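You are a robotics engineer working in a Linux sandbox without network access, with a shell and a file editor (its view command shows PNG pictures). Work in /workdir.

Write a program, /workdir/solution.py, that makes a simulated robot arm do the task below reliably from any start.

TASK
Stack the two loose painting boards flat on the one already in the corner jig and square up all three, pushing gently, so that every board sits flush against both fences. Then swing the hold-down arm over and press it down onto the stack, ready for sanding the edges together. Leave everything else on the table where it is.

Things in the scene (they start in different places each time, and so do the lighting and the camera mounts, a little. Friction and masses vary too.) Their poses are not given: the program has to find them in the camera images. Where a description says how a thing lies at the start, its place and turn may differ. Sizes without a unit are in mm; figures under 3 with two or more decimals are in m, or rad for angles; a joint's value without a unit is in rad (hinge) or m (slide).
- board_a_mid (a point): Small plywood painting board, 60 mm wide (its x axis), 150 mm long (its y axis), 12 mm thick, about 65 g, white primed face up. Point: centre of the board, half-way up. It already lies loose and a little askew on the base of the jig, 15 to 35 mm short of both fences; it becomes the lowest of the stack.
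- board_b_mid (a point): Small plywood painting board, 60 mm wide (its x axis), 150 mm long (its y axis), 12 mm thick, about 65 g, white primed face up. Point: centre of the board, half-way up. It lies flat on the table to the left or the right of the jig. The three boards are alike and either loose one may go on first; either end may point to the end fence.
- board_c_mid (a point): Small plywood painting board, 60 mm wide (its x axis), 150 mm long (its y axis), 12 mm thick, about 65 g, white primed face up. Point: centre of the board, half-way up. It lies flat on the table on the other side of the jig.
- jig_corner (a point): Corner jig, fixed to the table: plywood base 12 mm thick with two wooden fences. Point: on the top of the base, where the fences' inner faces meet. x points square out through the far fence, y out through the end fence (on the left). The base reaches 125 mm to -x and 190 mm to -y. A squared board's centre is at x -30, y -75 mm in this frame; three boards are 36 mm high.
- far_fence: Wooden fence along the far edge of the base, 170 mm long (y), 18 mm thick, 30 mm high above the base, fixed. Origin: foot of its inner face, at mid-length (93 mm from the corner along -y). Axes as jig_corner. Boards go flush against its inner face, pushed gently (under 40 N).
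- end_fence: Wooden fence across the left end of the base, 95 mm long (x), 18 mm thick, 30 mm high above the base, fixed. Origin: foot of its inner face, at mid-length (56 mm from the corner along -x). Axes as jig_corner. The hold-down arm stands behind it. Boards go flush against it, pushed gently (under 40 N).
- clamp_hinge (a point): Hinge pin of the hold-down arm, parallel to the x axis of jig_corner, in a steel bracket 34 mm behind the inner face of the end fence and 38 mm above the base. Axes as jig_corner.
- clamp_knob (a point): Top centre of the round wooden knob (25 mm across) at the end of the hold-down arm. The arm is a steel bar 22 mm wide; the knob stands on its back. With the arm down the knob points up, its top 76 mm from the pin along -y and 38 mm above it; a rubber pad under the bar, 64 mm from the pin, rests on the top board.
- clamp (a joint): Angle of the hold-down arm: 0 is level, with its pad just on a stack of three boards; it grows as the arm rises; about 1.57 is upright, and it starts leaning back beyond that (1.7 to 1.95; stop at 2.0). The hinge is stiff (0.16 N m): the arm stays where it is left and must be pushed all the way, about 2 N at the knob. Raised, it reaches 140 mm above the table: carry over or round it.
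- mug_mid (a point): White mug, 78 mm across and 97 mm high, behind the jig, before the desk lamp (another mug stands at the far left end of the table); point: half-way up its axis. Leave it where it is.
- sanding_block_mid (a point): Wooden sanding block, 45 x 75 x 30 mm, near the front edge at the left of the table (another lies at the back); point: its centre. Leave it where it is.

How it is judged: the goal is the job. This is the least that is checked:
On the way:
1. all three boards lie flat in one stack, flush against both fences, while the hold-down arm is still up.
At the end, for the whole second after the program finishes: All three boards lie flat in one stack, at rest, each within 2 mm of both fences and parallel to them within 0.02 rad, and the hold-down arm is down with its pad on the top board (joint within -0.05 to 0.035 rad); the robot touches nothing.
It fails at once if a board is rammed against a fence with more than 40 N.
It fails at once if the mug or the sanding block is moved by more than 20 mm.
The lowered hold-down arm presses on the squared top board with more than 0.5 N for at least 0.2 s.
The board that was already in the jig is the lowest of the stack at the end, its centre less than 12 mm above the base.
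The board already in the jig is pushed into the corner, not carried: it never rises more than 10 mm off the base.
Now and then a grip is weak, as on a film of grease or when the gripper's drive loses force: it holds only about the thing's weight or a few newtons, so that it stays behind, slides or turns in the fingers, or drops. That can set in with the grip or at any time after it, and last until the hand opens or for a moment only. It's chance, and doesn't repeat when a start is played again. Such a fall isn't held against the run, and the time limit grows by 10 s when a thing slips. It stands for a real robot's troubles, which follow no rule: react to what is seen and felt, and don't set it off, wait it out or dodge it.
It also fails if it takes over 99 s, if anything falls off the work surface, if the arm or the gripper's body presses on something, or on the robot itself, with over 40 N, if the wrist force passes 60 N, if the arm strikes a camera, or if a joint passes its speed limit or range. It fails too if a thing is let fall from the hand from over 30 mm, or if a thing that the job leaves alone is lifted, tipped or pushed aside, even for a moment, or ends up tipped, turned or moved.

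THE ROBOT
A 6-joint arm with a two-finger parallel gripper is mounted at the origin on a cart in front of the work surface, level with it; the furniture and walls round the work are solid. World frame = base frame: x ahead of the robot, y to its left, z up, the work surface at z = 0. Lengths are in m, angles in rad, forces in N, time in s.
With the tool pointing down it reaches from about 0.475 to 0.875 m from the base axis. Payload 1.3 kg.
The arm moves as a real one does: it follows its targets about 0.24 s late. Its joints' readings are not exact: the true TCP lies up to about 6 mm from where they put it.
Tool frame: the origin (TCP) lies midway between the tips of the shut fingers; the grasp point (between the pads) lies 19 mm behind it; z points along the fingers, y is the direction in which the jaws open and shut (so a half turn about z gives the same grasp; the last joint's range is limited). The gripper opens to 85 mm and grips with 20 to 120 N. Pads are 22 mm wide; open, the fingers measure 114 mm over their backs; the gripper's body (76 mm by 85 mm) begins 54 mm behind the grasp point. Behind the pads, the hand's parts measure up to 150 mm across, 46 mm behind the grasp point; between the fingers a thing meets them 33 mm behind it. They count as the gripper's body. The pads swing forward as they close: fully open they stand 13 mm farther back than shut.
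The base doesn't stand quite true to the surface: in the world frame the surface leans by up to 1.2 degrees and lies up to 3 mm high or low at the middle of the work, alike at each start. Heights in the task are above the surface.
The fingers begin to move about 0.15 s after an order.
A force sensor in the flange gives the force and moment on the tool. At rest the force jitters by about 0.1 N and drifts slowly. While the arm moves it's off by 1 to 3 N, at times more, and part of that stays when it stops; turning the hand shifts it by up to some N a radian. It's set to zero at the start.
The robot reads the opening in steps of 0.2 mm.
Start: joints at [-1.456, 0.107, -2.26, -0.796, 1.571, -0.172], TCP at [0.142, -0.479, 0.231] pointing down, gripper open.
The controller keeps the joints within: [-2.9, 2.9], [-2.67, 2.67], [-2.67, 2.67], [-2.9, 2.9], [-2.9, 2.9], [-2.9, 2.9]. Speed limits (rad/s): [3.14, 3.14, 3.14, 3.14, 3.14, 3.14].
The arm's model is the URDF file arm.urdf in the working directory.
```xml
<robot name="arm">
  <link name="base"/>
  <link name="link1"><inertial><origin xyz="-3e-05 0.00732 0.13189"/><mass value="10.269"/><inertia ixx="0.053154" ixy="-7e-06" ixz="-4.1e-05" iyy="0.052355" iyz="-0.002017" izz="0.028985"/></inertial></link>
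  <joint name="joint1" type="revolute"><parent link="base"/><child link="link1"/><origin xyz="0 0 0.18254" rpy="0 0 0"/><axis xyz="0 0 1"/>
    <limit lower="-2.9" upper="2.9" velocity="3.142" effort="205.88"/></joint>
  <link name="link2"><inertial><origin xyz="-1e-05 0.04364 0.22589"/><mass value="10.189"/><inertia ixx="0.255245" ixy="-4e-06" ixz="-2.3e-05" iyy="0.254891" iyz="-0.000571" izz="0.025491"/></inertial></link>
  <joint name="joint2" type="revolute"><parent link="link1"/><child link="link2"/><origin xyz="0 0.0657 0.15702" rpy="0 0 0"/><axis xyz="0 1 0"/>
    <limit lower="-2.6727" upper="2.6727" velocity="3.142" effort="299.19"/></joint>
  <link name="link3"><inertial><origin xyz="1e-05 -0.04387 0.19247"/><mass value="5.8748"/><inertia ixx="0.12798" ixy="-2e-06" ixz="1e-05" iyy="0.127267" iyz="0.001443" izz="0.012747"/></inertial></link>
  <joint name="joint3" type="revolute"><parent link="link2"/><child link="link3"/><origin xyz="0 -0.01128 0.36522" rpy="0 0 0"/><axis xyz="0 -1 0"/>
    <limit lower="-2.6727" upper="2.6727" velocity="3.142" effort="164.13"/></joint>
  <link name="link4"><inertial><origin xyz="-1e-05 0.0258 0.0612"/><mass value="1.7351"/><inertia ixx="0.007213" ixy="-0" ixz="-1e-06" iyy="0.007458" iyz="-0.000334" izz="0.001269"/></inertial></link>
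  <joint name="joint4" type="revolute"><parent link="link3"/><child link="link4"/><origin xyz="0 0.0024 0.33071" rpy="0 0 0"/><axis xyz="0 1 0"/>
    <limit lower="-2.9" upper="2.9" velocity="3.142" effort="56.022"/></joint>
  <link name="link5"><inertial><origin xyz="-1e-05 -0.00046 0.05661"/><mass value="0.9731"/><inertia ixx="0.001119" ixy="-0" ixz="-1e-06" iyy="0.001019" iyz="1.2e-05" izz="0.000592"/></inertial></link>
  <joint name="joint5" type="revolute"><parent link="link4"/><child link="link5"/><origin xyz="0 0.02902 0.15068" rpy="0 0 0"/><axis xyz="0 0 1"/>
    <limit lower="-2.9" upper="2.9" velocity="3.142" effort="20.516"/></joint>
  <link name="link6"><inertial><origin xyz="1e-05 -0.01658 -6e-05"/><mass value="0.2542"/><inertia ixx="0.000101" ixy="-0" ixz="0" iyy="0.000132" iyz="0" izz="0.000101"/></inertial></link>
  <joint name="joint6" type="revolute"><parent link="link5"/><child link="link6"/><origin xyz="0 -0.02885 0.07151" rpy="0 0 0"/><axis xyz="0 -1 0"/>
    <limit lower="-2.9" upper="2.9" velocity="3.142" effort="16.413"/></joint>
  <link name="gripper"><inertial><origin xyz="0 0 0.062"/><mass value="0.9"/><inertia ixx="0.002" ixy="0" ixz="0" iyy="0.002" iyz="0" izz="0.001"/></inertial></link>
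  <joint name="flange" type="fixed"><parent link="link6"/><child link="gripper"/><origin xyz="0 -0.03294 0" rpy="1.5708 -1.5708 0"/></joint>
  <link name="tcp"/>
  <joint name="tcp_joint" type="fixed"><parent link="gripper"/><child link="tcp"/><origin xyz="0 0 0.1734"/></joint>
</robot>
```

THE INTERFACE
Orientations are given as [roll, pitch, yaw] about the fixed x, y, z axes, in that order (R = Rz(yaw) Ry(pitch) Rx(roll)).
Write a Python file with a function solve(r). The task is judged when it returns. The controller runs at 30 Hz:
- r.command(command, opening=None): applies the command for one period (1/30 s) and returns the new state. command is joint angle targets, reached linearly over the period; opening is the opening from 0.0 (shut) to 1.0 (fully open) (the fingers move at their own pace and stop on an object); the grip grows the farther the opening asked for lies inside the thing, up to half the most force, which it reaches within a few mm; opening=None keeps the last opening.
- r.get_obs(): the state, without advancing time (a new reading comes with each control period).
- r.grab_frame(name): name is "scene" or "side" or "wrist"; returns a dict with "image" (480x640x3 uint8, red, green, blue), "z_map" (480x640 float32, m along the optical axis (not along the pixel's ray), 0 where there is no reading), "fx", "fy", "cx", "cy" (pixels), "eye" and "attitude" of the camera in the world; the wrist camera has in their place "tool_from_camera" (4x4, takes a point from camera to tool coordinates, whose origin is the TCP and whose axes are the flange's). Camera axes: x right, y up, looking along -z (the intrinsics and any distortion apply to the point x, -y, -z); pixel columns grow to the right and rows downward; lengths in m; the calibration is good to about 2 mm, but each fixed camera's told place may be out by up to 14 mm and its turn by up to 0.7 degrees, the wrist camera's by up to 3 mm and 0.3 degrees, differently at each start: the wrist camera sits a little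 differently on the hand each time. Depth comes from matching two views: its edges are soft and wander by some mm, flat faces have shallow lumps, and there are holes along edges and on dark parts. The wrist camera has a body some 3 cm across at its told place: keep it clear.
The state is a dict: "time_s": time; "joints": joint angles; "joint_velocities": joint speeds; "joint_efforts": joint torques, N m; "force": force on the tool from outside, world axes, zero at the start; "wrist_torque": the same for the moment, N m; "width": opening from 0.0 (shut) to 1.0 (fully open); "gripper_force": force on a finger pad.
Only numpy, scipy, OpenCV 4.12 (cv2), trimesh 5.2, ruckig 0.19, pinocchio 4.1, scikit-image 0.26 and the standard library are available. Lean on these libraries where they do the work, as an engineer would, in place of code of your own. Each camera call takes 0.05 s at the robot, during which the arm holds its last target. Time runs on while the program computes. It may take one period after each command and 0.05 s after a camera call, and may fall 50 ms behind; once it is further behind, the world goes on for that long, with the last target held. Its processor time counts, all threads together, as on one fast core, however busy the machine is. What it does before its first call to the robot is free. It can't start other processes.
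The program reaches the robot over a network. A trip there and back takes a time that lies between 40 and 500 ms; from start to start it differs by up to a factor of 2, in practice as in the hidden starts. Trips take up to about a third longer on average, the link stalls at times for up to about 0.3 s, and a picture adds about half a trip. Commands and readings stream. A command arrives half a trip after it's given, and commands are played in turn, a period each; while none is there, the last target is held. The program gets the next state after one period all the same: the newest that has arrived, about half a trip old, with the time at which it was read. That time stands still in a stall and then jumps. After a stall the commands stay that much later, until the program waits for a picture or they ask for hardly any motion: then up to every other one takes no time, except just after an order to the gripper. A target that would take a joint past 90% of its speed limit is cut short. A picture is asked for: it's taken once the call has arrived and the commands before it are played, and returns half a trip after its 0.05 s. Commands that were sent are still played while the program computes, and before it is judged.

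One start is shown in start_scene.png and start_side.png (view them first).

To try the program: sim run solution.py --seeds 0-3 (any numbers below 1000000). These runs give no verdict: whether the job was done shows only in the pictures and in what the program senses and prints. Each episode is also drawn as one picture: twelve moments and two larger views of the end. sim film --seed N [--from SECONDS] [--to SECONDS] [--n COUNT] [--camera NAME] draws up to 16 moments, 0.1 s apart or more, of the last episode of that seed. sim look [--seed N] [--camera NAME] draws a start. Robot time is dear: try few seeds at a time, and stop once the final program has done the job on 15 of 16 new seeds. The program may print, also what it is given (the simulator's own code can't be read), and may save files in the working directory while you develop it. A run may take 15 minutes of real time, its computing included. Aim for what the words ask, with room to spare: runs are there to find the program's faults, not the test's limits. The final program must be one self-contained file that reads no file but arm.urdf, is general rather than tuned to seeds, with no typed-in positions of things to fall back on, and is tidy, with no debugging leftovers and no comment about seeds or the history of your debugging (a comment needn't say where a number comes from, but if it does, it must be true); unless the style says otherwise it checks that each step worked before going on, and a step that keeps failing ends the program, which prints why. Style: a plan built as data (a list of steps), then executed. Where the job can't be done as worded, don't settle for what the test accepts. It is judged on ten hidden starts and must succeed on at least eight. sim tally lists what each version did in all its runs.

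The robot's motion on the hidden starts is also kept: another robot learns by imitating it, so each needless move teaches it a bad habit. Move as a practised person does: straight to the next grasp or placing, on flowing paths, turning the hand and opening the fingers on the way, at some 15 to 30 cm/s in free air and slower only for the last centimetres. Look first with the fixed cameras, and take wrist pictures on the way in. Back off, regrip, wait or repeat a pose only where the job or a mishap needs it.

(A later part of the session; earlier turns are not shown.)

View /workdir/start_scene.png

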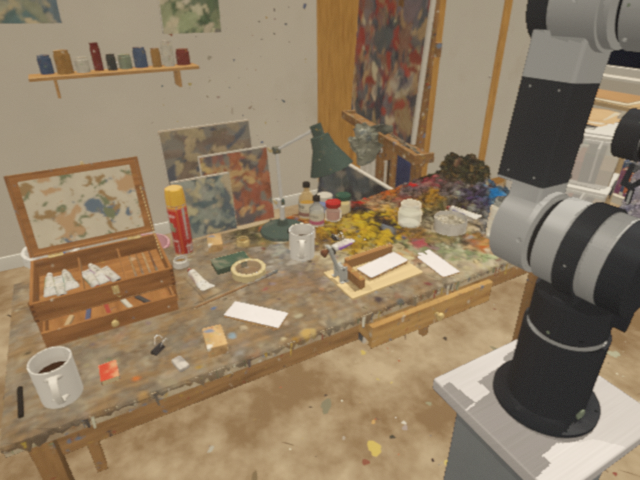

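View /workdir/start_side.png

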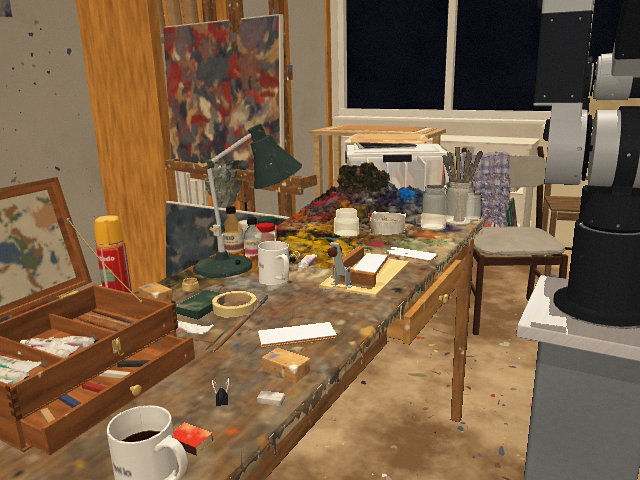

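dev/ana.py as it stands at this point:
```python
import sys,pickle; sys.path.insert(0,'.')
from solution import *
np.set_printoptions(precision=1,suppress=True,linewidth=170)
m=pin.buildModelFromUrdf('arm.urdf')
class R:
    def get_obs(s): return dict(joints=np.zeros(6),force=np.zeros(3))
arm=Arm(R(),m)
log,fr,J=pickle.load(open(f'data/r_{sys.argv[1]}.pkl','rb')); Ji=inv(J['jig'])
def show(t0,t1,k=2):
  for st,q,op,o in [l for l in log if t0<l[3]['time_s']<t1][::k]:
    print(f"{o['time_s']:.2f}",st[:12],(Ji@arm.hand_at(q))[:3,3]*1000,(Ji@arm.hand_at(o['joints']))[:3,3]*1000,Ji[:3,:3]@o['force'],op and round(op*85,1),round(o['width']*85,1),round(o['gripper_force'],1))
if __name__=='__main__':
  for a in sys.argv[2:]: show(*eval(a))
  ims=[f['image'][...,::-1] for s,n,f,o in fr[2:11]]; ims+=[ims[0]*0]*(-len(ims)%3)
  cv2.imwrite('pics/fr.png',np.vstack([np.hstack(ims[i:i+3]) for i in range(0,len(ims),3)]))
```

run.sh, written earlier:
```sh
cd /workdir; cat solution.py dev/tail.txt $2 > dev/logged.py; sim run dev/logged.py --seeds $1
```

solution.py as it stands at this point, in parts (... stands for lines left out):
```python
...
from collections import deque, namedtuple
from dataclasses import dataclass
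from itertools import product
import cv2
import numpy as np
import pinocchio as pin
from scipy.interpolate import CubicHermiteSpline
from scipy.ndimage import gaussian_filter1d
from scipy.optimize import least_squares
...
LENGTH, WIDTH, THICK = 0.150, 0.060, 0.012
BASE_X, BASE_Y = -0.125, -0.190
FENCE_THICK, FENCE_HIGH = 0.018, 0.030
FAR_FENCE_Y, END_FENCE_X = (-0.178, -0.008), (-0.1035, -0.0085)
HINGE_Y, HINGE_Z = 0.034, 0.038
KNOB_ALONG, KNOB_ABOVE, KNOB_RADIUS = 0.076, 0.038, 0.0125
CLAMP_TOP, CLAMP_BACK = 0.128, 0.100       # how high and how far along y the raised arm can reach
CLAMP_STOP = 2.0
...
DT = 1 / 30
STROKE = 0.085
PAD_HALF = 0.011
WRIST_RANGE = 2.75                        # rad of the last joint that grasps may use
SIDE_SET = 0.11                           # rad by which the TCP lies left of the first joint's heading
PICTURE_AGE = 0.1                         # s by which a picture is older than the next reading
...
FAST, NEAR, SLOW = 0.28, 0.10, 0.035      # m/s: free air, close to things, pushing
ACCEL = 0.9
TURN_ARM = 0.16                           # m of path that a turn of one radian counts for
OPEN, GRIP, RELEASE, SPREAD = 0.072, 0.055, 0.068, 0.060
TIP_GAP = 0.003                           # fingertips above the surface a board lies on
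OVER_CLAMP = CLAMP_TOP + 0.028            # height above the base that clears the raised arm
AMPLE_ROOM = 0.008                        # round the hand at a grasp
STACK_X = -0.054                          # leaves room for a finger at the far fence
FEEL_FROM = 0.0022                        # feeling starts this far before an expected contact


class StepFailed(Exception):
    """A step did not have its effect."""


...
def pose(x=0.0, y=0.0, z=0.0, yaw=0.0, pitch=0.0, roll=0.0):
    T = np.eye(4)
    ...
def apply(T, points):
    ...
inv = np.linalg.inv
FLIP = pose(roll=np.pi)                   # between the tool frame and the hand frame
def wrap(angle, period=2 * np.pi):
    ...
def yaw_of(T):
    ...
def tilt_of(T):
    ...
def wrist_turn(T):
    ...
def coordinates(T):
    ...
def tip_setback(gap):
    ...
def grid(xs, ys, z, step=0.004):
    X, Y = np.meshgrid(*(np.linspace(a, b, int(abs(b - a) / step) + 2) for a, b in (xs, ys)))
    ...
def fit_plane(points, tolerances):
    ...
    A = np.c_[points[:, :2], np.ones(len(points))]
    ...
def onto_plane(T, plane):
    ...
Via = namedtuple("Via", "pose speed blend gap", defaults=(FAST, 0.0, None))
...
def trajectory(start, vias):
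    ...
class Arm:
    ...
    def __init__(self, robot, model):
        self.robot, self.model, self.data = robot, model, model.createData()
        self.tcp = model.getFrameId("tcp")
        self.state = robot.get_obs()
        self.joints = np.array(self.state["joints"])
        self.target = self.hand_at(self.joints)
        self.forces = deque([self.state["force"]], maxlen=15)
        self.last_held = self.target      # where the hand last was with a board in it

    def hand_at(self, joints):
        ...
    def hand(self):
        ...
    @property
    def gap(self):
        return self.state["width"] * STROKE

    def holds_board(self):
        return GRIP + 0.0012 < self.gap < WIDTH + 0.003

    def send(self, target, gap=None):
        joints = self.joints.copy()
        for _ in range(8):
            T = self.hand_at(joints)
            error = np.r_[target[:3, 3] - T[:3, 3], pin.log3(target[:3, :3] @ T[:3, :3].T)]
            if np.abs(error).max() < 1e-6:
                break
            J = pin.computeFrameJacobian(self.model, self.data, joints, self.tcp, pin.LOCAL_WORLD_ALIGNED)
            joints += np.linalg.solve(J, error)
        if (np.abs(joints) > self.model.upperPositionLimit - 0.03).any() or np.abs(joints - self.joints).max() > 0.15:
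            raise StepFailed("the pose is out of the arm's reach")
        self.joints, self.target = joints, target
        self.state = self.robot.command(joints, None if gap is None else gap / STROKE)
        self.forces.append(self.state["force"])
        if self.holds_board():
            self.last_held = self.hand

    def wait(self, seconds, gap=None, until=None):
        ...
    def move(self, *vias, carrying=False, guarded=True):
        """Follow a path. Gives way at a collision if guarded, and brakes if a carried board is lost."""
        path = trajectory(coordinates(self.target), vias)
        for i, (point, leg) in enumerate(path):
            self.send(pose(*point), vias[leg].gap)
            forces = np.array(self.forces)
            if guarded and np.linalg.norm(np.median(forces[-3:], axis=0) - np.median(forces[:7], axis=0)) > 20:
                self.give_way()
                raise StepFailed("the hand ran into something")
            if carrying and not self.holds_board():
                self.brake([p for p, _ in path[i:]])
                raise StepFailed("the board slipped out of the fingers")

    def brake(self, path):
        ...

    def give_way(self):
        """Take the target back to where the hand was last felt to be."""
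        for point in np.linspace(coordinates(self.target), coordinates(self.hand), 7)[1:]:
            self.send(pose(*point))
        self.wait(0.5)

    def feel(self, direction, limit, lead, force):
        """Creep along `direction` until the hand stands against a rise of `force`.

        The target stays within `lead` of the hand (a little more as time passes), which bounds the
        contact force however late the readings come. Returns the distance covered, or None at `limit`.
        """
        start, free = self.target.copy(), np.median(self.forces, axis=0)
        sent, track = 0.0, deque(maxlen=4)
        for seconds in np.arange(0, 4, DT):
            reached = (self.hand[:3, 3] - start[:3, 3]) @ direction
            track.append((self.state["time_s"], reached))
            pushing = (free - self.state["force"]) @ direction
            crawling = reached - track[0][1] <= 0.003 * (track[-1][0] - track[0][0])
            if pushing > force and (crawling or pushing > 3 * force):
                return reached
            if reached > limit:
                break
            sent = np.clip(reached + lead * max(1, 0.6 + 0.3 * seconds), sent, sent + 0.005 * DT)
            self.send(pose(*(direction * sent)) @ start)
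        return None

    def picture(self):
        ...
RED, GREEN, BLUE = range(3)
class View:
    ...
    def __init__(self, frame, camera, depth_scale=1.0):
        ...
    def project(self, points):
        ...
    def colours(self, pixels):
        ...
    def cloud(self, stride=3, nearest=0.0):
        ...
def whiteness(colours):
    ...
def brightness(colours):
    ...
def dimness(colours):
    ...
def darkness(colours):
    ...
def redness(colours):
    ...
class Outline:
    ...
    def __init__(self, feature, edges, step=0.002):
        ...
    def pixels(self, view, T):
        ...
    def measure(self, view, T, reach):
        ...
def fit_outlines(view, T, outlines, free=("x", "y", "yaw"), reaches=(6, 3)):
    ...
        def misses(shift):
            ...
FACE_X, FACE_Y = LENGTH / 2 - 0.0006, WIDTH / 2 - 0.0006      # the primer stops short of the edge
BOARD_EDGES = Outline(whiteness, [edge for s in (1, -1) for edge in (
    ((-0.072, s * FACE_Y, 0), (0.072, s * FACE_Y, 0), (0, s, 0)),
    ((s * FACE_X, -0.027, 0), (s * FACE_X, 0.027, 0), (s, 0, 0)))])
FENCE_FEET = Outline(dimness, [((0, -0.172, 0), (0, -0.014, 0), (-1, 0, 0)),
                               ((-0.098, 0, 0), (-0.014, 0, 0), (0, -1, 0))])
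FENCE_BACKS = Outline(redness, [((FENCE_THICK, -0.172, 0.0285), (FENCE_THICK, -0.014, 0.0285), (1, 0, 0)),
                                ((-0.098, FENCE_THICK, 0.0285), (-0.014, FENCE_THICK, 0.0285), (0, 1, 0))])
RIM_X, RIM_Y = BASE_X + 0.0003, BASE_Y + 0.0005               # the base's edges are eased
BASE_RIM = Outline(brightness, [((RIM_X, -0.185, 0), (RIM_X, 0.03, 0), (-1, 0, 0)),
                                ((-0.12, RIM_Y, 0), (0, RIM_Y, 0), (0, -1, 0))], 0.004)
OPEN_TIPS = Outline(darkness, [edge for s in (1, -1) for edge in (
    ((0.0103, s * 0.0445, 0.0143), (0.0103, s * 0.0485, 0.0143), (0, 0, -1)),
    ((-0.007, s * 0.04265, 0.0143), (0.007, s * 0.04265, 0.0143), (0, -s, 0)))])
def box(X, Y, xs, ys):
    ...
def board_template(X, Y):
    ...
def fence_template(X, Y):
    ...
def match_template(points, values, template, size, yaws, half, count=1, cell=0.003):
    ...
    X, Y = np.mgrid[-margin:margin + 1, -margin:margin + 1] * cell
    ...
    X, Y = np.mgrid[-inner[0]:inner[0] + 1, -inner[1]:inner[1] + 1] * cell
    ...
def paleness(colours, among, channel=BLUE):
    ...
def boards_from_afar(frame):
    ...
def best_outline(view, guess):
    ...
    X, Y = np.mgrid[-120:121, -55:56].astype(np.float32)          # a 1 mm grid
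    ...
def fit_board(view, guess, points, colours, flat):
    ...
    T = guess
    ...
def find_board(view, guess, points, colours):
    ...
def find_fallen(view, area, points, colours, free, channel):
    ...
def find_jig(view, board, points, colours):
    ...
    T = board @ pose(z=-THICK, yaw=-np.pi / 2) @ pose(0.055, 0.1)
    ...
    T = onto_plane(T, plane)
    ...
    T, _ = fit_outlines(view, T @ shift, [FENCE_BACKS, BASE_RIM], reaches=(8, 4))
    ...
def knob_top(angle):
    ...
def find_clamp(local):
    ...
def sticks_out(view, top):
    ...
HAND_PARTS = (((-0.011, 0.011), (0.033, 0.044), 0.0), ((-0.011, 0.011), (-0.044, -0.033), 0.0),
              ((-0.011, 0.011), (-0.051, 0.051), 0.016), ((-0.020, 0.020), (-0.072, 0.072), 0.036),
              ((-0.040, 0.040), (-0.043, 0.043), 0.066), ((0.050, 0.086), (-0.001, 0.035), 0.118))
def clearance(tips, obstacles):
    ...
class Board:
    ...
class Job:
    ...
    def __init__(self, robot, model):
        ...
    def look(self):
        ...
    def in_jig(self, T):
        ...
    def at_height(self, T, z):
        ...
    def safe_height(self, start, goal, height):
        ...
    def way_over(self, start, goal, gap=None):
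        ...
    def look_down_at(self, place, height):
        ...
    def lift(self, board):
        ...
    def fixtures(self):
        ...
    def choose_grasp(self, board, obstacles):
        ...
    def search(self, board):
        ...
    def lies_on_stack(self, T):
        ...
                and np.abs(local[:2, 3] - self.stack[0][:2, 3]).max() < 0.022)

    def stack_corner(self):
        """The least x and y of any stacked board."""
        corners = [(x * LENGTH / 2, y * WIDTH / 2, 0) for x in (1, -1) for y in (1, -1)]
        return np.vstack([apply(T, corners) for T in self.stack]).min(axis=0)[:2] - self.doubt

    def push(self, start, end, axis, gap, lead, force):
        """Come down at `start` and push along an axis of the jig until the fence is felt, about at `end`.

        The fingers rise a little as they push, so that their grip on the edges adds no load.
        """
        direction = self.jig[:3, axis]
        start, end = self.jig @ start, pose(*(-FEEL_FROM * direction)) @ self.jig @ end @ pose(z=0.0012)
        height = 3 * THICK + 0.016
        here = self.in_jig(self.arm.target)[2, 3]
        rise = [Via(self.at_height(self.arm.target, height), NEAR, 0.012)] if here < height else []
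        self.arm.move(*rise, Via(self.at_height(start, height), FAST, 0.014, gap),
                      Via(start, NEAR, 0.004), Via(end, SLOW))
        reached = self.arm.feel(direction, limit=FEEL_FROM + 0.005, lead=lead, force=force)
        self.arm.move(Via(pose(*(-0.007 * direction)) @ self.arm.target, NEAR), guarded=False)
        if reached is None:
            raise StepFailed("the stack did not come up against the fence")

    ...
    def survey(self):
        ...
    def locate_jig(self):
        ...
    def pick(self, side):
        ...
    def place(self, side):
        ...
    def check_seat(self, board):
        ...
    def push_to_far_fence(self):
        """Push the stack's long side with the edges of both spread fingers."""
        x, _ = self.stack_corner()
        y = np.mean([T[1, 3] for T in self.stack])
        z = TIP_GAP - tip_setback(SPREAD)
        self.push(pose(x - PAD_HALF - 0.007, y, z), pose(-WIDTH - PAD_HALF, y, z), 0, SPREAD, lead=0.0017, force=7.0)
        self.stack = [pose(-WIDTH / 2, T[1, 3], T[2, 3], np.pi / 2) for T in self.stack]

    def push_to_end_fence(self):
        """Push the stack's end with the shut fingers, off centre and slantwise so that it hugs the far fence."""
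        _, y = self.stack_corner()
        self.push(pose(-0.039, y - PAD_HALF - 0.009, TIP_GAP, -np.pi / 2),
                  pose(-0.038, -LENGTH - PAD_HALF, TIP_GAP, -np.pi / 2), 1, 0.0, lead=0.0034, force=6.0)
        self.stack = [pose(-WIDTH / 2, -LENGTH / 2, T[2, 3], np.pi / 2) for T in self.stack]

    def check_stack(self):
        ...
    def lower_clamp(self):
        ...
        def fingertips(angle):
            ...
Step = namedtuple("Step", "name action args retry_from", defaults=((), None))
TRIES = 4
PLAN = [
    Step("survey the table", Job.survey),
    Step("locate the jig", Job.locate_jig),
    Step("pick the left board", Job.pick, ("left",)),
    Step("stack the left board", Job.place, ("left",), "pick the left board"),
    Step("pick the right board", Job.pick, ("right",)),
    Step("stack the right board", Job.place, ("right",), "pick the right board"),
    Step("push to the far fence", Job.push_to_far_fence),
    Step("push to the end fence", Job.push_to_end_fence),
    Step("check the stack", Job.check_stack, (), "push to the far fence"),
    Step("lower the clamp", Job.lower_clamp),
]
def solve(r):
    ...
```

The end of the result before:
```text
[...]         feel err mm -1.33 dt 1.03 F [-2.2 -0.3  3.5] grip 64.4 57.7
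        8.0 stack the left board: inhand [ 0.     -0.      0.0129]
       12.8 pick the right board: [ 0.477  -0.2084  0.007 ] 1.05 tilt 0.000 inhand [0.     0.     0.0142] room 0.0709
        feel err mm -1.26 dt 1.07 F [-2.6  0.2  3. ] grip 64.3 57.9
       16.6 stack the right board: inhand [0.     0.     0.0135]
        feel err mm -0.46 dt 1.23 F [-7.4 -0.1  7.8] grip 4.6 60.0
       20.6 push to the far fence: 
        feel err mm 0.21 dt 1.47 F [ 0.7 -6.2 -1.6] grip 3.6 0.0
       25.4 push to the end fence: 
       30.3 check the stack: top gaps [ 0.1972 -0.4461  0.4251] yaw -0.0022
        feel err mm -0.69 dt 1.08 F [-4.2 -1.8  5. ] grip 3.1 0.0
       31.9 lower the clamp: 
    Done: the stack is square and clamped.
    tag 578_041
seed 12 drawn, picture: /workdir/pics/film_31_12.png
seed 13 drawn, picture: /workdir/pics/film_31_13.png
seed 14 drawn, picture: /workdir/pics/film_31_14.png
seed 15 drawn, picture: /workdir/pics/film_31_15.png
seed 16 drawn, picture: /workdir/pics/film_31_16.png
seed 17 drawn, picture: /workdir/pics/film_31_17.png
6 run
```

```bash
cd /workdir; python dev/ana.py 551_101 24.4,25.6,2; echo; python dev/ana.py 692_126 27.5,29.6,2 53.6,55.8,2; echo; python dev/ana.py 666_105 10.2,12.3,1
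```

View /workdir/pics/fr.png

```text
24.43 push to the  [-70.3 -98.5  -1. ] [-71.8 -98.4  -1.1] [-1.3 -0.6 -0.9] None 60.0 0.7
24.50 push to the  [-70.  -98.5  -1. ] [-71.4 -98.4  -1. ] [-1.1 -0.8 -0.6] None 60.0 1.0
24.56 push to the  [-69.6 -98.5  -1. ] [-71.3 -98.4  -1.1] [-4.8 -0.8  2.5] None 60.0 2.7
24.62 push to the  [-69.6 -98.5  -1. ] [-71.3 -98.4  -1.1] [-7.7 -0.8  6. ] None 60.0 4.2
24.69 push to the  [-69.6 -98.5  -1. ] [-71.3 -98.4  -1.1] [-11.   -1.1   9.4] None 60.0 5.9
24.76 push to the  [-70.  -98.5  -1. ] [-71.3 -98.4  -1.1] [-13.9  -0.6  11.7] None 60.0 7.3
24.82 push to the  [-72.1 -98.5  -1. ] [-71.3 -98.4  -1.2] [-16.8  -1.1  14.3] None 60.0 8.5
24.89 push to the  [-75.1 -98.5  -1. ] [-71.3 -98.4  -1.2] [-15.5  -0.7  13.2] None 60.0 8.1
24.97 push to the  [-76.4 -98.5  -1. ] [-71.3 -98.4  -1.3] [-15.9  -0.3  13.4] None 60.0 8.4
25.02 push to the  [-76.6 -98.5  -1. ] [-71.3 -98.4  -1.3] [-12.   -1.5  10. ] None 60.0 6.5
25.09 push to the  [-76.6 -98.5  -0.6] [-71.4 -98.3  -1.1] [ 0.4 -1.3 -0.1] None 60.0 0.0
25.17 push to the  [-76.6 -98.5   1.7] [-72.4 -98.   -0.8] [ 0.9  0.1 -0.2] None 60.0 0.0
25.23 push to the  [-75.2 -98.3   0.9] [-74.1 -97.8  -1.3] [-0.3 -0.6 -0.6] None 60.0 0.0
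25.30 push to the  [-73.8 -98.1   0.1] [-75.7 -97.9  -1.7] [ 0.2 -1.4 -0.4] None 60.0 0.0
25.36 push to the  [-72.4 -98.   -0.8] [-76.3 -98.   -1.2] [-0.1 -1.4 -1.1] None 60.0 0.0
25.42 push to the  [-72.4 -98.   -0.8] [-75.7 -98.1  -0. ] [ 0.5 -1.1 -0.9] None 60.0 0.0
25.49 push to the  [-72.4 -98.   -0.8] [-75.2 -98.1   0.5] [-0.1 -1.5 -0.1] None 60.0 0.0
25.56 push to the  [-72.4 -98.   -0.8] [-74.5 -98.2   0.5] [-0.1 -0.5  0.1] None 60.0 0.0

27.52 push to the  [ -39.  -186.8   37.6] [ -48.9 -162.3   53.7] [ 1.1 -0.  -0.1] None 0.0 0.0
27.59 push to the  [ -39.  -186.8   31. ] [ -46.5 -168.3   53.7] [ 0.  -0.7  0.5] None 0.0 0.0
27.66 push to the  [ -39.  -186.8   24.3] [ -44.2 -173.9   53.6] [ 0.7  0.1 -0.1] None 0.0 0.0
27.71 push to the  [ -39.  -186.8   17.6] [ -42.5 -177.4   53.2] [1.5 0.8 0.3] None 0.0 0.0
27.78 push to the  [ -39.  -186.8   11.1] [ -41.3 -181.4   50.1] [0.6 0.8 0.1] None 0.0 0.0
27.86 push to the  [ -39.  -186.6    5.6] [ -40.3 -183.9   45.2] [0.8 0.7 1. ] None 0.0 0.0
27.93 push to the  [ -38.9 -184.4    3.3] [ -39.9 -185.1   39.7] [0.8 2.3 0.8] None 0.0 0.0
27.98 push to the  [ -38.8 -182.     3.2] [ -39.7 -185.7   34.2] [0.9 1.2 1.3] None 0.0 0.0
28.06 push to the  [ -38.7 -179.6    3.4] [ -39.6 -186.2   26.9] [1.7 2.5 0.2] None 0.0 0.0
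28.12 push to the  [ -38.6 -177.3    3.5] [ -39.6 -186.3   20.4] [ 1.3 -0.1  0.2] None 0.0 0.0
28.19 push to the  [ -38.5 -175.     3.6] [ -39.9 -186.4   14.3] [-0.6  0.1 -0.4] None 0.0 0.0
28.26 push to the  [ -38.4 -172.6    3.7] [ -40.  -185.9    9.6] [0.5 0.8 0. ] None 0.0 0.0
28.32 push to the  [ -38.3 -170.3    3.8] [ -39.7 -184.3    6.9] [0.9 0.9 0.2] None 0.0 0.0
28.38 push to the  [ -38.2 -168.     4. ] [ -39.3 -182.9    5.8] [ 0.3  0.7 -0.7] None 0.0 0.0
28.46 push to the  [ -38.1 -165.7    4.1] [ -38.7 -180.1    5.1] [0.2 0.6 0.4] None 0.0 0.0
28.52 push to the  [ -38.  -163.9    4.2] [ -38.4 -177.8    4.8] [0.6 1.5 0.8] None 0.0 0.0
28.59 push to the  [ -38.  -163.3    4.2] [ -38.2 -176.     4.7] [ 0.  -0.8  2.3] None 0.0 1.4
28.66 push to the  [ -38.  -163.2    4.2] [ -38.1 -174.9    4.8] [-2.1 -6.2  4.5] None 0.0 3.4
28.73 push to the  [ -38.  -163.2    4.2] [ -38.1 -173.2    4.7] [-3.1 -7.7  4.5] None 0.0 3.8
28.78 push to the  [ -38.  -163.2    4.2] [ -38.1 -171.2    4.7] [-3.3 -6.6  3. ] None 0.0 3.6
28.86 push to the  [ -38.  -163.2    4.2] [ -38.1 -169.     4.8] [-4.5 -6.9  4.3] None 0.0 3.9
28.93 push to the  [ -38.  -163.2    4.2] [ -38.1 -167.6    4.7] [-3.6 -6.3  3.7] None 0.0 3.5
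28.99 push to the  [ -38.  -163.2    4.2] [ -38.  -166.4    4.7] [-3.2 -4.5  3.2] None 0.0 3.1
29.06 push to the  [ -38.  -163.     4.2] [ -38.  -166.2    4.7] [-3.7 -6.7  3.7] None 0.0 3.6
29.12 push to the  [ -38.  -162.9    4.2] [ -38.  -166.     4.7] [-4.1 -7.5  4.3] None 0.0 3.9
29.19 push to the  [ -38.  -164.     4.2] [ -38.  -165.9    4.7] [-4.1 -7.3  4.8] None 0.0 4.1
29.26 push to the  [ -38.  -166.9    4.2] [ -38.  -165.8    4.7] [-4.  -7.4  4.3] None 0.0 4.1
29.32 push to the  [ -38.  -169.2    4.2] [ -38.  -165.7    4.7] [-4.2 -7.4  4.3] None 0.0 4.1
29.39 push to the  [ -38.  -169.8    4.2] [ -38.1 -165.7    4.7] [-4.  -7.6  4.2] None 0.0 4.0
29.45 check the st [ -38.  -169.8    4.3] [ -38.  -165.6    4.7] [-2.7 -5.1  2.3] None 0.0 3.1
29.53 check the st [ -38.  -169.8    5.4] [ -37.7 -165.7    4.6] [ 0.4 -0.5 -0.8] None 0.0 0.5
29.59 check the st [ -38.  -169.8    9.4] [ -37.3 -166.2    4.8] [ 1.2  1.3 -0.1] None 0.0 0.0
53.61 push to the  [ -39.  -176.9   15.1] [ -40.7 -172.9   46.1] [-0.2  1.3  1.3] None 0.0 0.0
53.68 push to the  [ -39.  -176.9    8.7] [ -40.1 -174.6   40.1] [0.5 1.  1.9] None 0.0 0.0
53.73 push to the  [ -38.9 -176.     4.3] [ -39.9 -175.2   35.5] [0.2 1.2 1. ] None 0.0 0.0
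53.82 push to the  [ -38.8 -173.5    3.3] [ -39.8 -175.8   27.4] [ 0.6  0.9 -0.5] None 0.0 0.0
53.88 push to the  [ -38.6 -171.2    3.5] [ -39.8 -176.    20.9] [ 1.3  2.2 -0.5] None 0.0 0.0
53.95 push to the  [ -38.4 -168.8    3.7] [ -40.  -176.1   14.7] [ 2.   0.8 -0.3] None 0.0 0.0
54.02 push to the  [ -38.2 -166.5    3.9] [ -40.1 -175.7    9.8] [1.5 0.7 0.5] None 0.0 0.0
54.08 push to the  [ -38.1 -164.5    4.1] [ -39.8 -174.4    7. ] [1.  1.6 0.7] None 0.0 0.0
54.14 push to the  [ -38.  -163.4    4.2] [ -39.3 -172.8    5.8] [-0.1  1.4  0.3] None 0.0 0.0
54.22 push to the  [ -38.  -163.2    4.2] [ -38.6 -170.4    5.3] [-0.   1.5  0.7] None 0.0 0.0
54.29 push to the  [ -38.  -163.2    4.2] [ -38.2 -167.9    5.1] [ 1.2  2.2 -0.1] None 0.0 0.0
54.35 push to the  [ -38.  -163.2    4.2] [ -37.9 -166.2    5. ] [ 0.9  1.5 -0.3] None 0.0 0.0
54.42 push to the  [ -38.  -162.9    4.2] [ -37.8 -164.9    5. ] [0.6 1.  0.3] None 0.0 0.0
54.48 push to the  [ -38.  -162.5    4.2] [ -37.7 -164.1    4.9] [0.9 2.1 0.3] None 0.0 0.0
54.54 push to the  [ -38.  -162.2    4.2] [ -37.7 -163.8    4.8] [0.5 1.7 0.3] None 0.0 0.0
54.62 push to the  [ -38.  -161.9    4.2] [ -37.7 -163.5    4.6] [0.8 1.4 0.5] None 0.0 0.0
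54.68 push to the  [ -38.  -161.5    4.2] [ -37.7 -163.2    4.6] [0.6 1.5 0.1] None 0.0 0.0
54.76 push to the  [ -38.  -161.2    4.2] [ -37.7 -163.1    4.6] [-0.  -0.2  0. ] None 0.0 0.6
54.82 push to the  [ -38.  -160.9    4.2] [ -37.7 -163.1    4.5] [-0.5 -1.2  0.7] None 0.0 1.2
54.88 push to the  [ -38.  -160.5    4.2] [ -37.7 -163.     4.6] [-1.1 -2.5  1.4] None 0.0 1.6
54.94 push to the  [ -38.  -160.2    4.2] [ -37.7 -162.7    4.6] [-1.  -2.4  1.8] None 0.0 1.7
55.01 push to the  [ -38.  -159.9    4.2] [ -37.7 -162.4    4.5] [-1.2 -2.7  2.8] None 0.0 1.9
55.09 push to the  [ -38.  -159.5    4.2] [ -37.7 -162.1    4.5] [-1.1 -3.   3. ] None 0.0 2.2
55.15 push to the  [ -38.  -159.2    4.2] [ -37.7 -161.7    4.5] [-0.9 -3.7  3.1] None 0.0 2.2
55.21 push to the  [ -38.  -158.9    4.2] [ -37.7 -161.2    4.5] [-0.6 -3.8  3. ] None 0.0 2.3
55.27 push to the  [ -38.  -158.5    4.2] [ -37.7 -160.8    4.5] [-0.5 -4.2  3. ] None 0.0 2.3
55.35 push to the  [ -38.  -158.2    4.2] [ -37.7 -160.4    4.5] [-0.1 -5.5  3.2] None 0.0 2.7
55.40 push to the  [ -38.  -157.9    4.2] [ -37.7 -160.3    4.5] [-0.1 -6.2  3.2] None 0.0 3.2
55.48 push to the  [ -38.  -158.3    4.2] [ -37.7 -160.3    4.5] [-0.9 -7.8  3.5] None 0.0 3.9
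55.55 push to the  [ -38.  -160.3    4.2] [ -37.7 -160.3    4.5] [-0.8 -8.6  3.9] None 0.0 4.5
55.62 push to the  [ -38.  -163.4    4.2] [ -37.7 -160.3    4.5] [-1.4 -9.4  4.1] None 0.0 4.9
55.68 push to the  [ -38.  -164.7    4.2] [ -37.7 -160.3    4.5] [-1.5 -9.3  4.1] None 0.0 5.0
55.75 push to the  [ -38.  -164.9    4.2] [ -37.7 -160.3    4.5] [-1.2 -9.3  4.1] None 0.0 4.8

10.22 stack the le [-54.  -96.9  69.2] [-51.9 -58.9 148.6] [-0.2  1.1  1.3] None 57.7 64.0
10.26 stack the le [-54.  -96.9  61.2] [-51.6 -65.8 144.1] [-0.4  0.3  0.8] None 57.7 64.0
10.29 stack the le [-54.  -96.9  54.1] [-51.4 -71.9 138.5] [-0.8  0.4  0.1] None 57.7 64.0
10.32 stack the le [-54.  -96.9  48.1] [-51.4 -76.  133.7] [ 1.   0.9 -0.8] None 57.7 64.0
10.36 stack the le [-54.  -96.9  43. ] [-51.3 -81.7 124.9] [-0.9 -0.1 -0.3] None 57.7 64.0
10.39 stack the le [-54.  -96.9  38.9] [-51.3 -85.4 117.2] [-0.4 -0.1 -0.5] None 57.7 64.0
10.41 stack the le [-54.  -96.9  35.9] [-51.3 -86.8 113.1] [ 0.5 -1.7  0.3] None 57.7 64.0
10.46 stack the le [-54.  -96.9  33.8] [-51.5 -90.3 100.5] [-0.7  0.6 -1.1] None 57.7 64.0
10.48 stack the le [-54.  -96.9  32.6] [-51.8 -91.6  94. ] [-0.1 -0.2 -0.6] None 57.7 64.0
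10.53 stack the le [-54.  -96.9  32.1] [-52.7 -92.9  83.2] [0.8 0.  0.3] None 57.7 64.0
10.56 stack the le [-54.  -96.9  31.9] [-53.5 -93.7  74.9] [-0.2  0.9 -0.3] None 57.7 64.0
10.59 stack the le [-54.  -96.9  31.8] [-54.  -94.2  67.4] [ 0.7  0.6 -0.7] None 57.7 64.0
10.82 stack the le [-54.  -96.9  31.7] [-54.9 -95.6  38.6] [ 0.1  0.5 -1.5] None 57.7 64.0
10.83 stack the le [-54.  -96.9  31.4] [-54.7 -95.6  37.9] [ 0.1  0.5 -1.1] None 57.7 64.0
10.88 stack the le [-54.  -96.9  30.7] [-54.2 -95.9  36.6] [ 0.4  1.2 -0.3] None 57.7 64.0
10.90 stack the le [-54.  -96.9  29.4] [-53.9 -96.   36.1] [0.3 1.3 0.2] None 57.7 64.0
10.94 stack the le [-54.  -96.9  27.7] [-53.6 -96.2  35.5] [0.8 1.2 0.1] None 57.7 64.0
10.98 stack the le [-54.  -96.9  25.8] [-53.4 -96.4  35. ] [ 0.5  1.2 -0.3] None 57.7 64.0
11.01 stack the le [-54.  -96.9  23.8] [-53.3 -96.4  34.7] [ 0.9  1.1 -0.1] None 57.7 64.0
11.05 stack the le [-54.  -96.9  21.8] [-53.2 -96.5  34.2] [ 0.2  1.3 -0.2] None 57.7 64.0
11.07 stack the le [-54.  -96.9  19.8] [-53.2 -96.6  33.9] [ 0.4  0.7 -0.2] None 57.7 64.0
11.10 stack the le [-54.  -96.9  17.9] [-53.1 -96.7  33.6] [-0.2  0.3 -0.3] None 57.7 64.0
11.14 stack the le [-54.  -96.9  16.1] [-53.  -96.7  32.6] [-0.7  1.  -0.2] None 57.7 64.0
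11.18 stack the le [-54.  -96.9  14.7] [-53.  -96.8  31.3] [-0.8  0.3  0.1] None 58.8 33.3
11.21 stack the le [-54.  -96.9  13.8] [-53.  -96.8  30.3] [-0.   0.6 -0.7] None 59.1 17.6
11.24 stack the le [-54.  -96.9  13.4] [-53.2 -96.8  28.7] [-0.1  0.1 -0.4] None 59.5 6.9
11.28 stack the le [-54.  -96.9  13.2] [-53.4 -96.8  26.5] [ 0.5  0.2 -0.5] None 59.5 4.9
11.31 stack the le [-54.  -96.9  13.2] [-53.5 -96.8  25.1] [ 0.3 -0.3 -0.1] None 59.5 4.7
11.34 stack the le [-54.  -96.9  13.2] [-53.7 -96.9  23.3] [ 0.1 -0.  -0.1] None 59.5 4.1
11.38 stack the le [-54.  -96.9  13.2] [-53.9 -96.9  20.9] [-0.4  0.5 -0.7] None 57.0 64.0
11.40 stack the le [-54.  -96.9  13.2] [-54.  -96.9  20. ] [ 0.2  0.6 -0. ] None 57.0 63.8
11.40 stack the le [-54.  -96.9  13.2] [-54.  -96.9  20. ] [ 0.2  0.6 -0. ] None 57.0 63.8
11.40 stack the le [-54.  -96.9  13.2] [-54.  -96.9  20. ] [ 0.2  0.6 -0. ] None 57.0 63.8
11.52 stack the le [-54.  -96.9  13.2] [-53.8 -97.   16.4] [-6.5  1.6 10.6] None 57.0 65.1
11.53 stack the le [-54.  -96.9  14. ] [-53.5 -97.1  16.4] [-6.5  1.2 11.6] 68.0 57.0 65.2
11.58 stack the le [-54.  -96.9  14. ] [-52.9 -97.2  16.3] [-10.3   3.   19.5] None 57.0 66.3
11.62 stack the le [-54.  -96.9  14. ] [-52.7 -97.3  16.3] [-10.2   3.   21.3] None 57.0 66.5
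11.64 stack the le [-54.  -96.9  14. ] [-52.5 -97.3  16.3] [-11.4   3.6  22.7] None 57.0 66.7
11.68 stack the le [-54.  -96.9  14. ] [-52.4 -97.4  16.3] [-12.1   3.6  23.7] None 57.0 66.9
11.72 stack the le [-54.  -96.9  14. ] [-52.3 -97.4  16.3] [-12.5   3.6  24.4] None 57.0 67.0
11.75 stack the le [-54.  -96.9  14. ] [-52.2 -97.4  16.3] [-12.    3.6  23.1] None 57.0 66.9
11.78 stack the le [-54.  -96.9  14. ] [-52.4 -97.4  15.5] [ 1.  -0.4 -0.1] None 60.6 0.0
11.81 stack the le [-54.  -96.9  14. ] [-53.  -97.4  14.7] [ 0.7 -0.3 -0.2] None 64.0 0.0
11.84 pick the rig [-54.  -96.9  14.1] [-53.7 -97.3  14.2] [-1.4  0.3 -1.2] None 67.5 0.0
11.88 pick the rig [-54.  -96.9  14.4] [-53.  -97.3  14.5] [ 0.8  1.1 -0.6] None 67.9 0.0
11.91 pick the rig [-54.  -96.9  15.2] [-52.9 -97.2  14.7] [0.6 0.5 0.4] None 68.1 0.0
11.95 pick the rig [-54.  -96.9  16.8] [-53.2 -97.3  14.5] [-0.1  0.7 -0. ] None 68.1 0.0
11.97 pick the rig [-53.9 -97.   16.4] [-53.4 -97.3  14.2] [ 0.2  0.2 -1. ] None 68.1 0.0
12.02 pick the rig [-53.7 -97.   16. ] [-53.6 -97.2  14.1] [-0.7  0.1 -0.6] None 68.1 0.0
12.03 pick the rig [-53.6 -97.1  15.6] [-53.6 -97.2  14.1] [-0.3  0.4 -0.5] None 68.1 0.0
12.07 pick the rig [-53.5 -97.2  15.2] [-53.4 -97.1  14.2] [ 0.3  0.4 -0.3] None 68.1 0.0
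12.12 pick the rig [-53.3 -97.2  14.9] [-53.8 -97.2  14. ] [ 0.1  0.8 -0.2] None 68.1 0.0
12.14 pick the rig [-53.2 -97.3  14.5] [-54.  -97.1  13.8] [-0.2  0.8 -0.8] None 68.1 0.0
12.18 pick the rig [-53.2 -97.3  14.5] [-54.  -97.1  14. ] [-0.4  0.6 -0.8] None 68.1 0.0
12.21 pick the rig [-53.2 -97.3  14.5] [-53.7 -97.1  14.6] [ 0.   0.4 -0.7] None 68.1 0.0
12.24 pick the rig [-53.2 -97.3  14.5] [-53.2 -97.2  15.1] [ 0.1  1.4 -0.3] None 68.1 0.0
12.28 pick the rig [-53.2 -97.3  14.5] [-53.2 -97.3  15.4] [-0.1  0.4 -0.5] None 68.1 0.0
```

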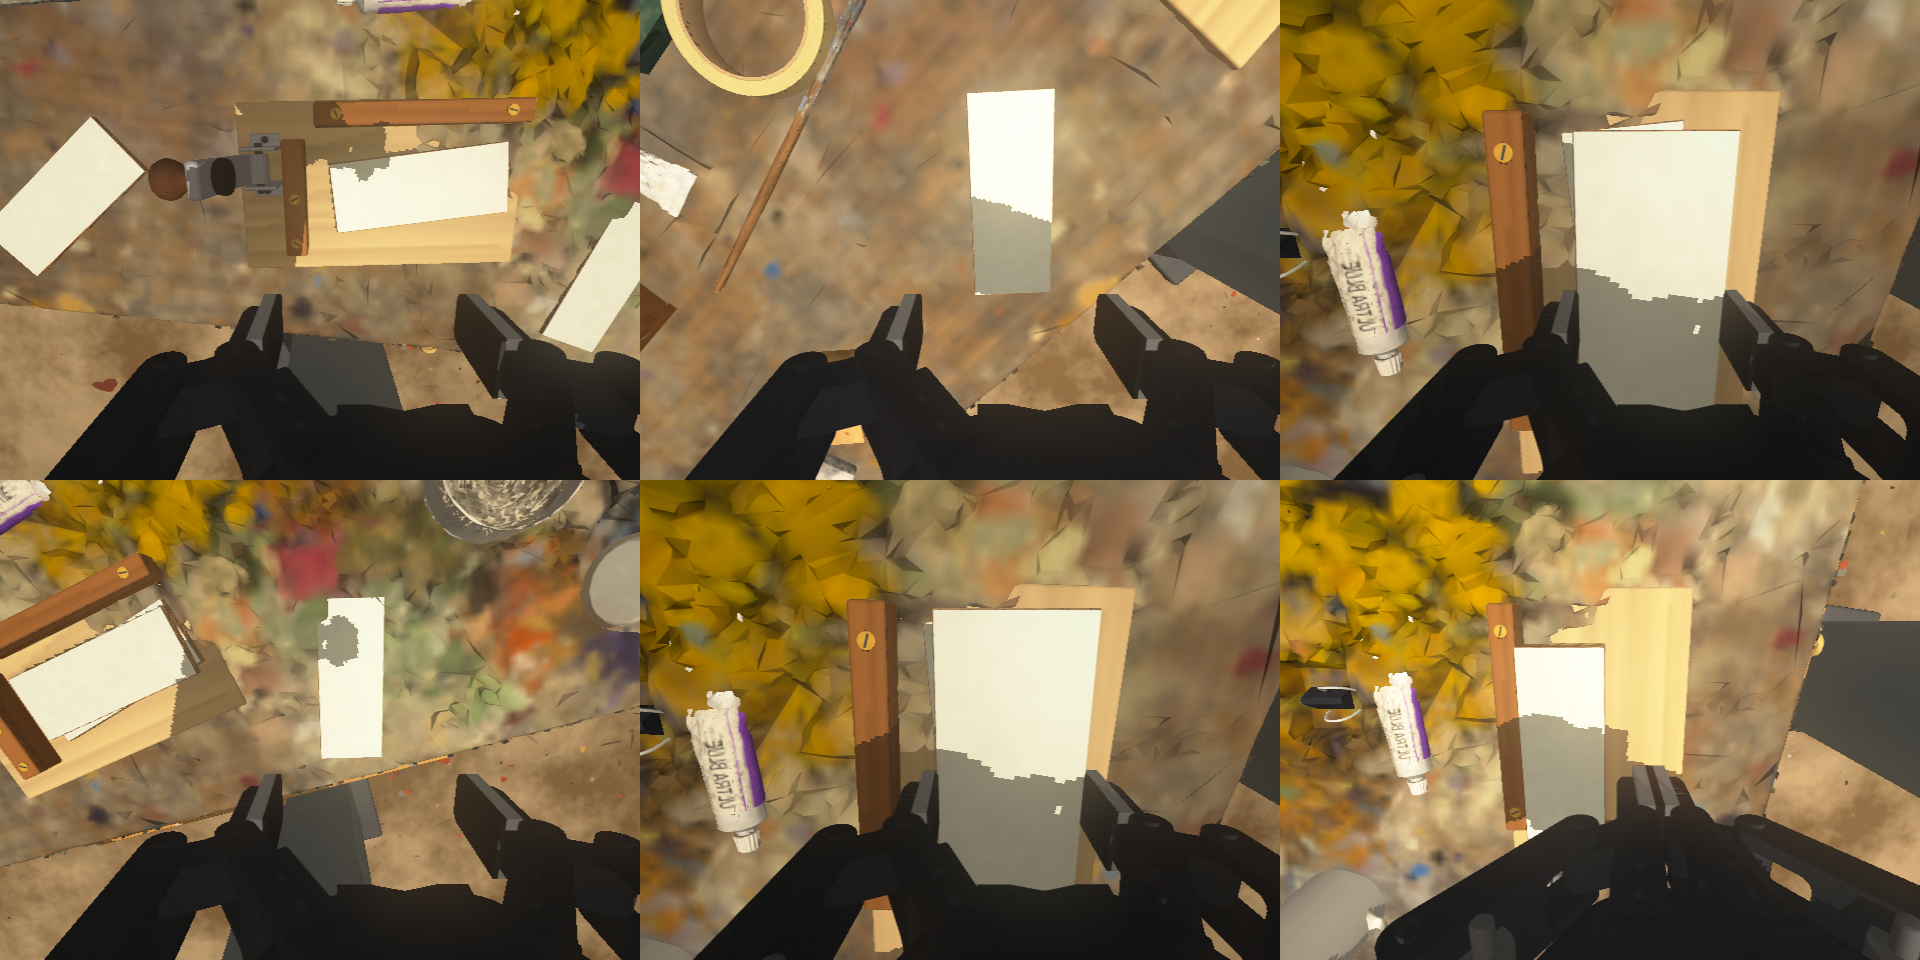

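```bash
cd /workdir; python - <<'E'
exec(open('dev/ed.py').read())
rep("""deque([self.state["force"]], maxlen=15)""","""deque([self.state["force"]] * 120, maxlen=120)""")
rep("""    def send(self""",'''    def force_about(self, ago, span=0.3):
        """The median force over `span` seconds that ended `ago` seconds ago."""
        end = max(len(self.forces) - round(ago / DT), round(span / DT))
        return np.median(list(self.forces)[end - round(span / DT):end], axis=0)

    def collided(self):
        """Whether the force has jumped, and not just back to what it is in free air."""
        now = self.force_about(0, 0.1)
        return all(np.linalg.norm(now - before) > 22 for before in (self.force_about(0.3), self.force_about(0, 3)))

    def send(self''')
between("            forces = np.array(self.forces)","                self.give_way()","            if guarded and self.collided():\n")
rep("def feel(self, direction, limit, lead, force):","def feel(self, direction, limit, lead, force, free_ago=0.0):")
rep("""until the hand stands against a rise of `force`.

        The target stays""","""until the hand stands against `force` more than `free_ago` s before.

        The target stays""")
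rep("np.median(self.forces, axis=0)\n        sent","self.force_about(free_ago)\n        sent")
rep("(crawling or pushing > 3 * force)","(crawling or pushing > force + 10)")
rep("sent, sent + 0.005 * DT)","sent, sent + max(0.005, 2 * lead) * DT)")
rep("""        reached = self.arm.feel(direction, limit=FEEL_FROM + 0.005, lead=lead, force=force)
""","""        stroke = np.linalg.norm((end - start)[:3, 3])
        reached = self.arm.feel(direction, FEEL_FROM + 0.005, lead, SEATED, free_ago=max(0, stroke / SLOW - 0.1))
""")
rep("gap, lead, force):\n        \"\"\"Come","gap, lead):\n        \"\"\"Come")
rep("""so that their grip on the edges adds no load.
""","""so that their grip on the edges adds little load. The arm
        is softer sideways than outwards, hence a `lead` for each push.
""")
rep("pose(z=0.0012)","pose(z=0.0018)")
rep("lead=0.0017, force=7.0","lead=0.0016"); rep("lead=0.0034, force=6.0","lead=0.0044")
rep("pose(-0.038, -LENGTH","pose(-0.0383, -LENGTH")
rep("FEEL_FROM = ","SEATED = 10.5                             # N: more than it takes to slide the stack\nFEEL_FROM = ")
rep("(-0.007 * direction)","(-(lead + 0.004) * direction)")
save()
t=open('dev/tail.txt').read()
t=t.replace("def _f(self,d,limit,lead,force):","def _f(self,d,limit,lead,force,free_ago=0.0):").replace("np.median(self.forces,axis=0)","self.force_about(free_ago)").replace("_feel(self,d,limit,lead,force)","_feel(self,d,limit,lead,force,free_ago)")
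open('dev/tail.txt','w').write(t)
E
sh dev/run.sh 12-13; sh dev/run.sh 18-20
```

```text
seed 12: ran (42.65 s, 0.11 s of it while the program computed)
  peaks (forces smoothed over 0.04 s; joint_speed as a share of its limit): {'wrist_N': 21.11, 'joint_speed': 0.53}
  printed:
        0.0 survey the table: 
        0.0 locate the jig: jig [0.5897 0.2089 0.0109] 0.162 n [ 0.0039 -0.0122] A [-0.0541 -0.0985] 0.086 clamp -0.0299
        4.2 pick the left board: [0.4748 0.3939 0.0121] 1.13 tilt 0.000 inhand [ 0.     -0.      0.0142] room 0.0323
        8.0 stack the left board: inhand None
    Could not stack the left board: the board slipped out of the fingers. Trying again.
        9.2 pick the left board: [0.4802 0.3723 0.0118] 1.14 tilt 0.011 inhand [0.     0.     0.0142] room 0.0177
        feel err mm -1.75 dt 0.87 F [-2.5  0.6  2.8] grip 64.6 57.9
       11.8 stack the left board: inhand [-0.      0.      0.0136]
       16.2 pick the right board: [ 0.4742 -0.2212  0.0068] 1.93 tilt 0.000 inhand [0.     0.     0.0142] room 0.0965
        feel err mm -1.67 dt 0.87 F [-2.5  0.4  4.1] grip 64.6 57.9
       20.3 stack the right board: inhand [0.     0.     0.0134]
        feel err mm -0.26 dt 1.24 F [-12.   -1.4   7.1] grip 5.4 60.0
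       24.2 push to the far fence: 
        feel err mm -0.1 dt 1.47 F [  2.4 -10.9  -1.3] grip 5.4 0.0
       28.8 push to the end fence: 
       33.7 check the stack: top gaps [-0.2226  0.0157  0.9475] yaw -0.0026
        feel err mm -1.09 dt 1.12 F [-4.2 -1.9  5. ] grip 3.2 0.0
       35.2 lower the clamp: 
    Done: the stack is square and clamped.
    tag 551_101
seed 13: ran (39.04 s, 0.05 s of it while the program computed)
  peaks (forces smoothed over 0.04 s; joint_speed as a share of its limit): {'wrist_N': 18.54, 'joint_speed': 0.51}
  printed:
        0.0 survey the table: 
        0.0 locate the jig: jig [0.5626 0.1652 0.0109] -0.092 n [ 0.0006 -0.0085] A [-0.0609 -0.0918] -0.038 clamp -0.0303
        3.9 pick the left board: [0.5036 0.3982 0.0125] 0.20 tilt 0.000 inhand [0.     0.     0.0142] room 0.0597
        feel err mm -1.26 dt 1.01 F [-2.3 -1.6  3.8] grip 64.5 57.9
        7.6 stack the left board: inhand [0.     0.     0.0131]
       12.4 pick the right board: [ 0.4738 -0.2189  0.0072] 1.65 tilt 0.000 inhand [0.     0.     0.0142] room 0.0549
        feel err mm -1.25 dt 0.97 F [-2.1  0.6  3.5] grip 64.6 57.9
       16.6 stack the right board: inhand [0.     0.     0.0131]
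        feel err mm -0.76 dt 1.44 F [-11.6  -0.2   8. ] grip 5.1 60.0
       20.6 push to the far fence: 
        feel err mm 0.65 dt 1.45 F [ -5.6 -10.3   3.6] grip 5.6 0.0
       25.4 push to the end fence: 
       30.1 check the stack: top gaps [ 0.4042 -0.2313  0.22  ] yaw -0.0024
        feel err mm -0.74 dt 1.14 F [-3.2 -2.4  5. ] grip 3.3 0.0
       31.7 lower the clamp: 
    Done: the stack is square and clamped.
    tag 692_126
seed 12 drawn, picture: /workdir/pics/film_33_12.png
seed 13 drawn, picture: /workdir/pics/film_33_13.png
2 run
seed 18: ran (39.87 s, 0.16 s of it while the program computed)
  peaks (forces smoothed over 0.04 s; joint_speed as a share of its limit): {'wrist_N': 18.16, 'joint_speed': 0.54}
  printed:
        0.0 survey the table: 
        0.0 locate the jig: jig [0.6029 0.1285 0.0115] -0.166 n [ 0.0044 -0.0112] A [-0.0455 -0.108 ] 0.078 clamp -0.0298
        4.2 pick the left board: [0.5062 0.4187 0.0135] -0.01 tilt 0.000 inhand [-0.      0.      0.0142] room 0.0272
        feel err mm -0.72 dt 1.14 F [-1.1 -0.5  2.6] grip 64.3 57.7
        8.1 stack the left board: inhand [-0.      0.      0.0125]
       13.5 pick the right board: [ 0.511  -0.1803  0.0082] 1.72 tilt 0.000 inhand [0.     0.     0.0142] room 0.0519
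        feel err mm -0.69 dt 1.17 F [-1.8  0.7  3.1] grip 64.5 57.7
       17.5 stack the right board: inhand [0.     0.     0.0127]
        feel err mm -0.02 dt 1.43 F [-11.5   1.    8.6] grip 5.6 60.0
       21.3 push to the far fence: 
        feel err mm 0.42 dt 1.22 F [ -2.2 -12.1  -1.1] grip 5.9 0.0
       25.9 push to the end fence: 
       30.9 check the stack: top gaps [ 0.2978 -0.5697  0.2845] yaw -0.0009
        feel err mm 0.19 dt 1.27 F [-2.8 -3.2  5. ] grip 2.7 0.0
       32.3 lower the clamp: 
    Done: the stack is square and clamped.
    tag 625_041
seed 19: ran (39.87 s, 0.13 s of it while the program computed)
  peaks (forces smoothed over 0.04 s; joint_speed as a share of its limit): {'wrist_N': 18.38, 'joint_speed': 0.55}
  printed:
        0.0 survey the table: 
        0.0 locate the jig: jig [0.5921 0.2099 0.0119] -0.175 n [-0.0012 -0.0104] A [-0.0573 -0.0952] 0.069 clamp -0.0302
        4.5 pick the left board: [0.4871 0.4069 0.013 ] 1.35 tilt 0.000 inhand [ 0.     -0.      0.0142] room 0.0508
        feel err mm -0.98 dt 1.21 F [-2.7 -0.6  4.7] grip 64.6 57.7
        8.3 stack the left board: inhand [ 0.     -0.      0.0128]
       13.1 pick the right board: [ 0.478  -0.2109  0.0074] 1.82 tilt 0.000 inhand [ 0.     -0.      0.0142] room 0.0960
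        feel err mm -0.98 dt 1.09 F [-1.3 -0.3  3.2] grip 64.5 57.9
       17.5 stack the right board: inhand [-0.     -0.      0.0131]
        feel err mm -1.09 dt 1.16 F [-10.9   0.5   6.7] grip 5.1 60.0
       21.8 push to the far fence: 
        feel err mm -0.3 dt 1.10 F [ -6.1 -10.6   6.4] grip 5.5 0.0
       26.4 push to the end fence: 
       30.8 check the stack: top gaps [ 0.3211 -0.0375  0.3004] yaw -0.0014
        feel err mm -0.19 dt 1.26 F [-3.5 -3.5  5.4] grip 3.3 0.0
       32.3 lower the clamp: 
    Done: the stack is square and clamped.
    tag 671_921
seed 20: ran (39.77 s)
  peaks (forces smoothed over 0.04 s; joint_speed as a share of its limit): {'wrist_N': 15.34, 'joint_speed': 0.54}
  printed:
        0.0 survey the table: 
        0.0 locate the jig: jig [0.5629 0.1779 0.0113] -0.091 n [ 0.0066 -0.0127] A [-0.0522 -0.0952] 0.117 clamp -0.0302
        4.1 pick the left board: [0.4759 0.3846 0.0129] 1.48 tilt 0.000 inhand [0.     0.     0.0142] room 0.0580
        feel err mm -1.43 dt 1.03 F [-3.3 -0.5  3.5] grip 64.5 57.7
        8.3 stack the left board: inhand [-0.      0.      0.0129]
       13.0 pick the right board: [ 0.513  -0.1578  0.008 ] 0.39 tilt 0.000 inhand [ 0.     -0.      0.0142] room 0.0691
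        feel err mm -1.44 dt 1.01 F [-2.3 -0.2  3.3] grip 64.5 57.7
       17.1 stack the right board: inhand [ 0.     -0.      0.0132]
        feel err mm 0.28 dt 1.65 F [-10.6   0.1   6.6] grip 5.1 60.0
       21.1 push to the far fence: 
        feel err mm -0.31 dt 1.20 F [ -2.7 -10.7  -1.2] grip 5.1 0.0
       26.1 push to the end fence: 
       30.7 check the stack: top gaps [ 0.0572 -0.3148  0.9306] yaw -0.0004
        feel err mm -0.48 dt 1.29 F [-2.7 -2.4  5.3] grip 2.9 0.0
       32.2 lower the clamp: 
    Done: the stack is square and clamped.
    tag 825_981
seed 18 drawn, picture: /workdir/pics/film_36_18.png
seed 19 drawn, picture: /workdir/pics/film_36_19.png
seed 20 drawn, picture: /workdir/pics/film_36_20.png
3 run
```

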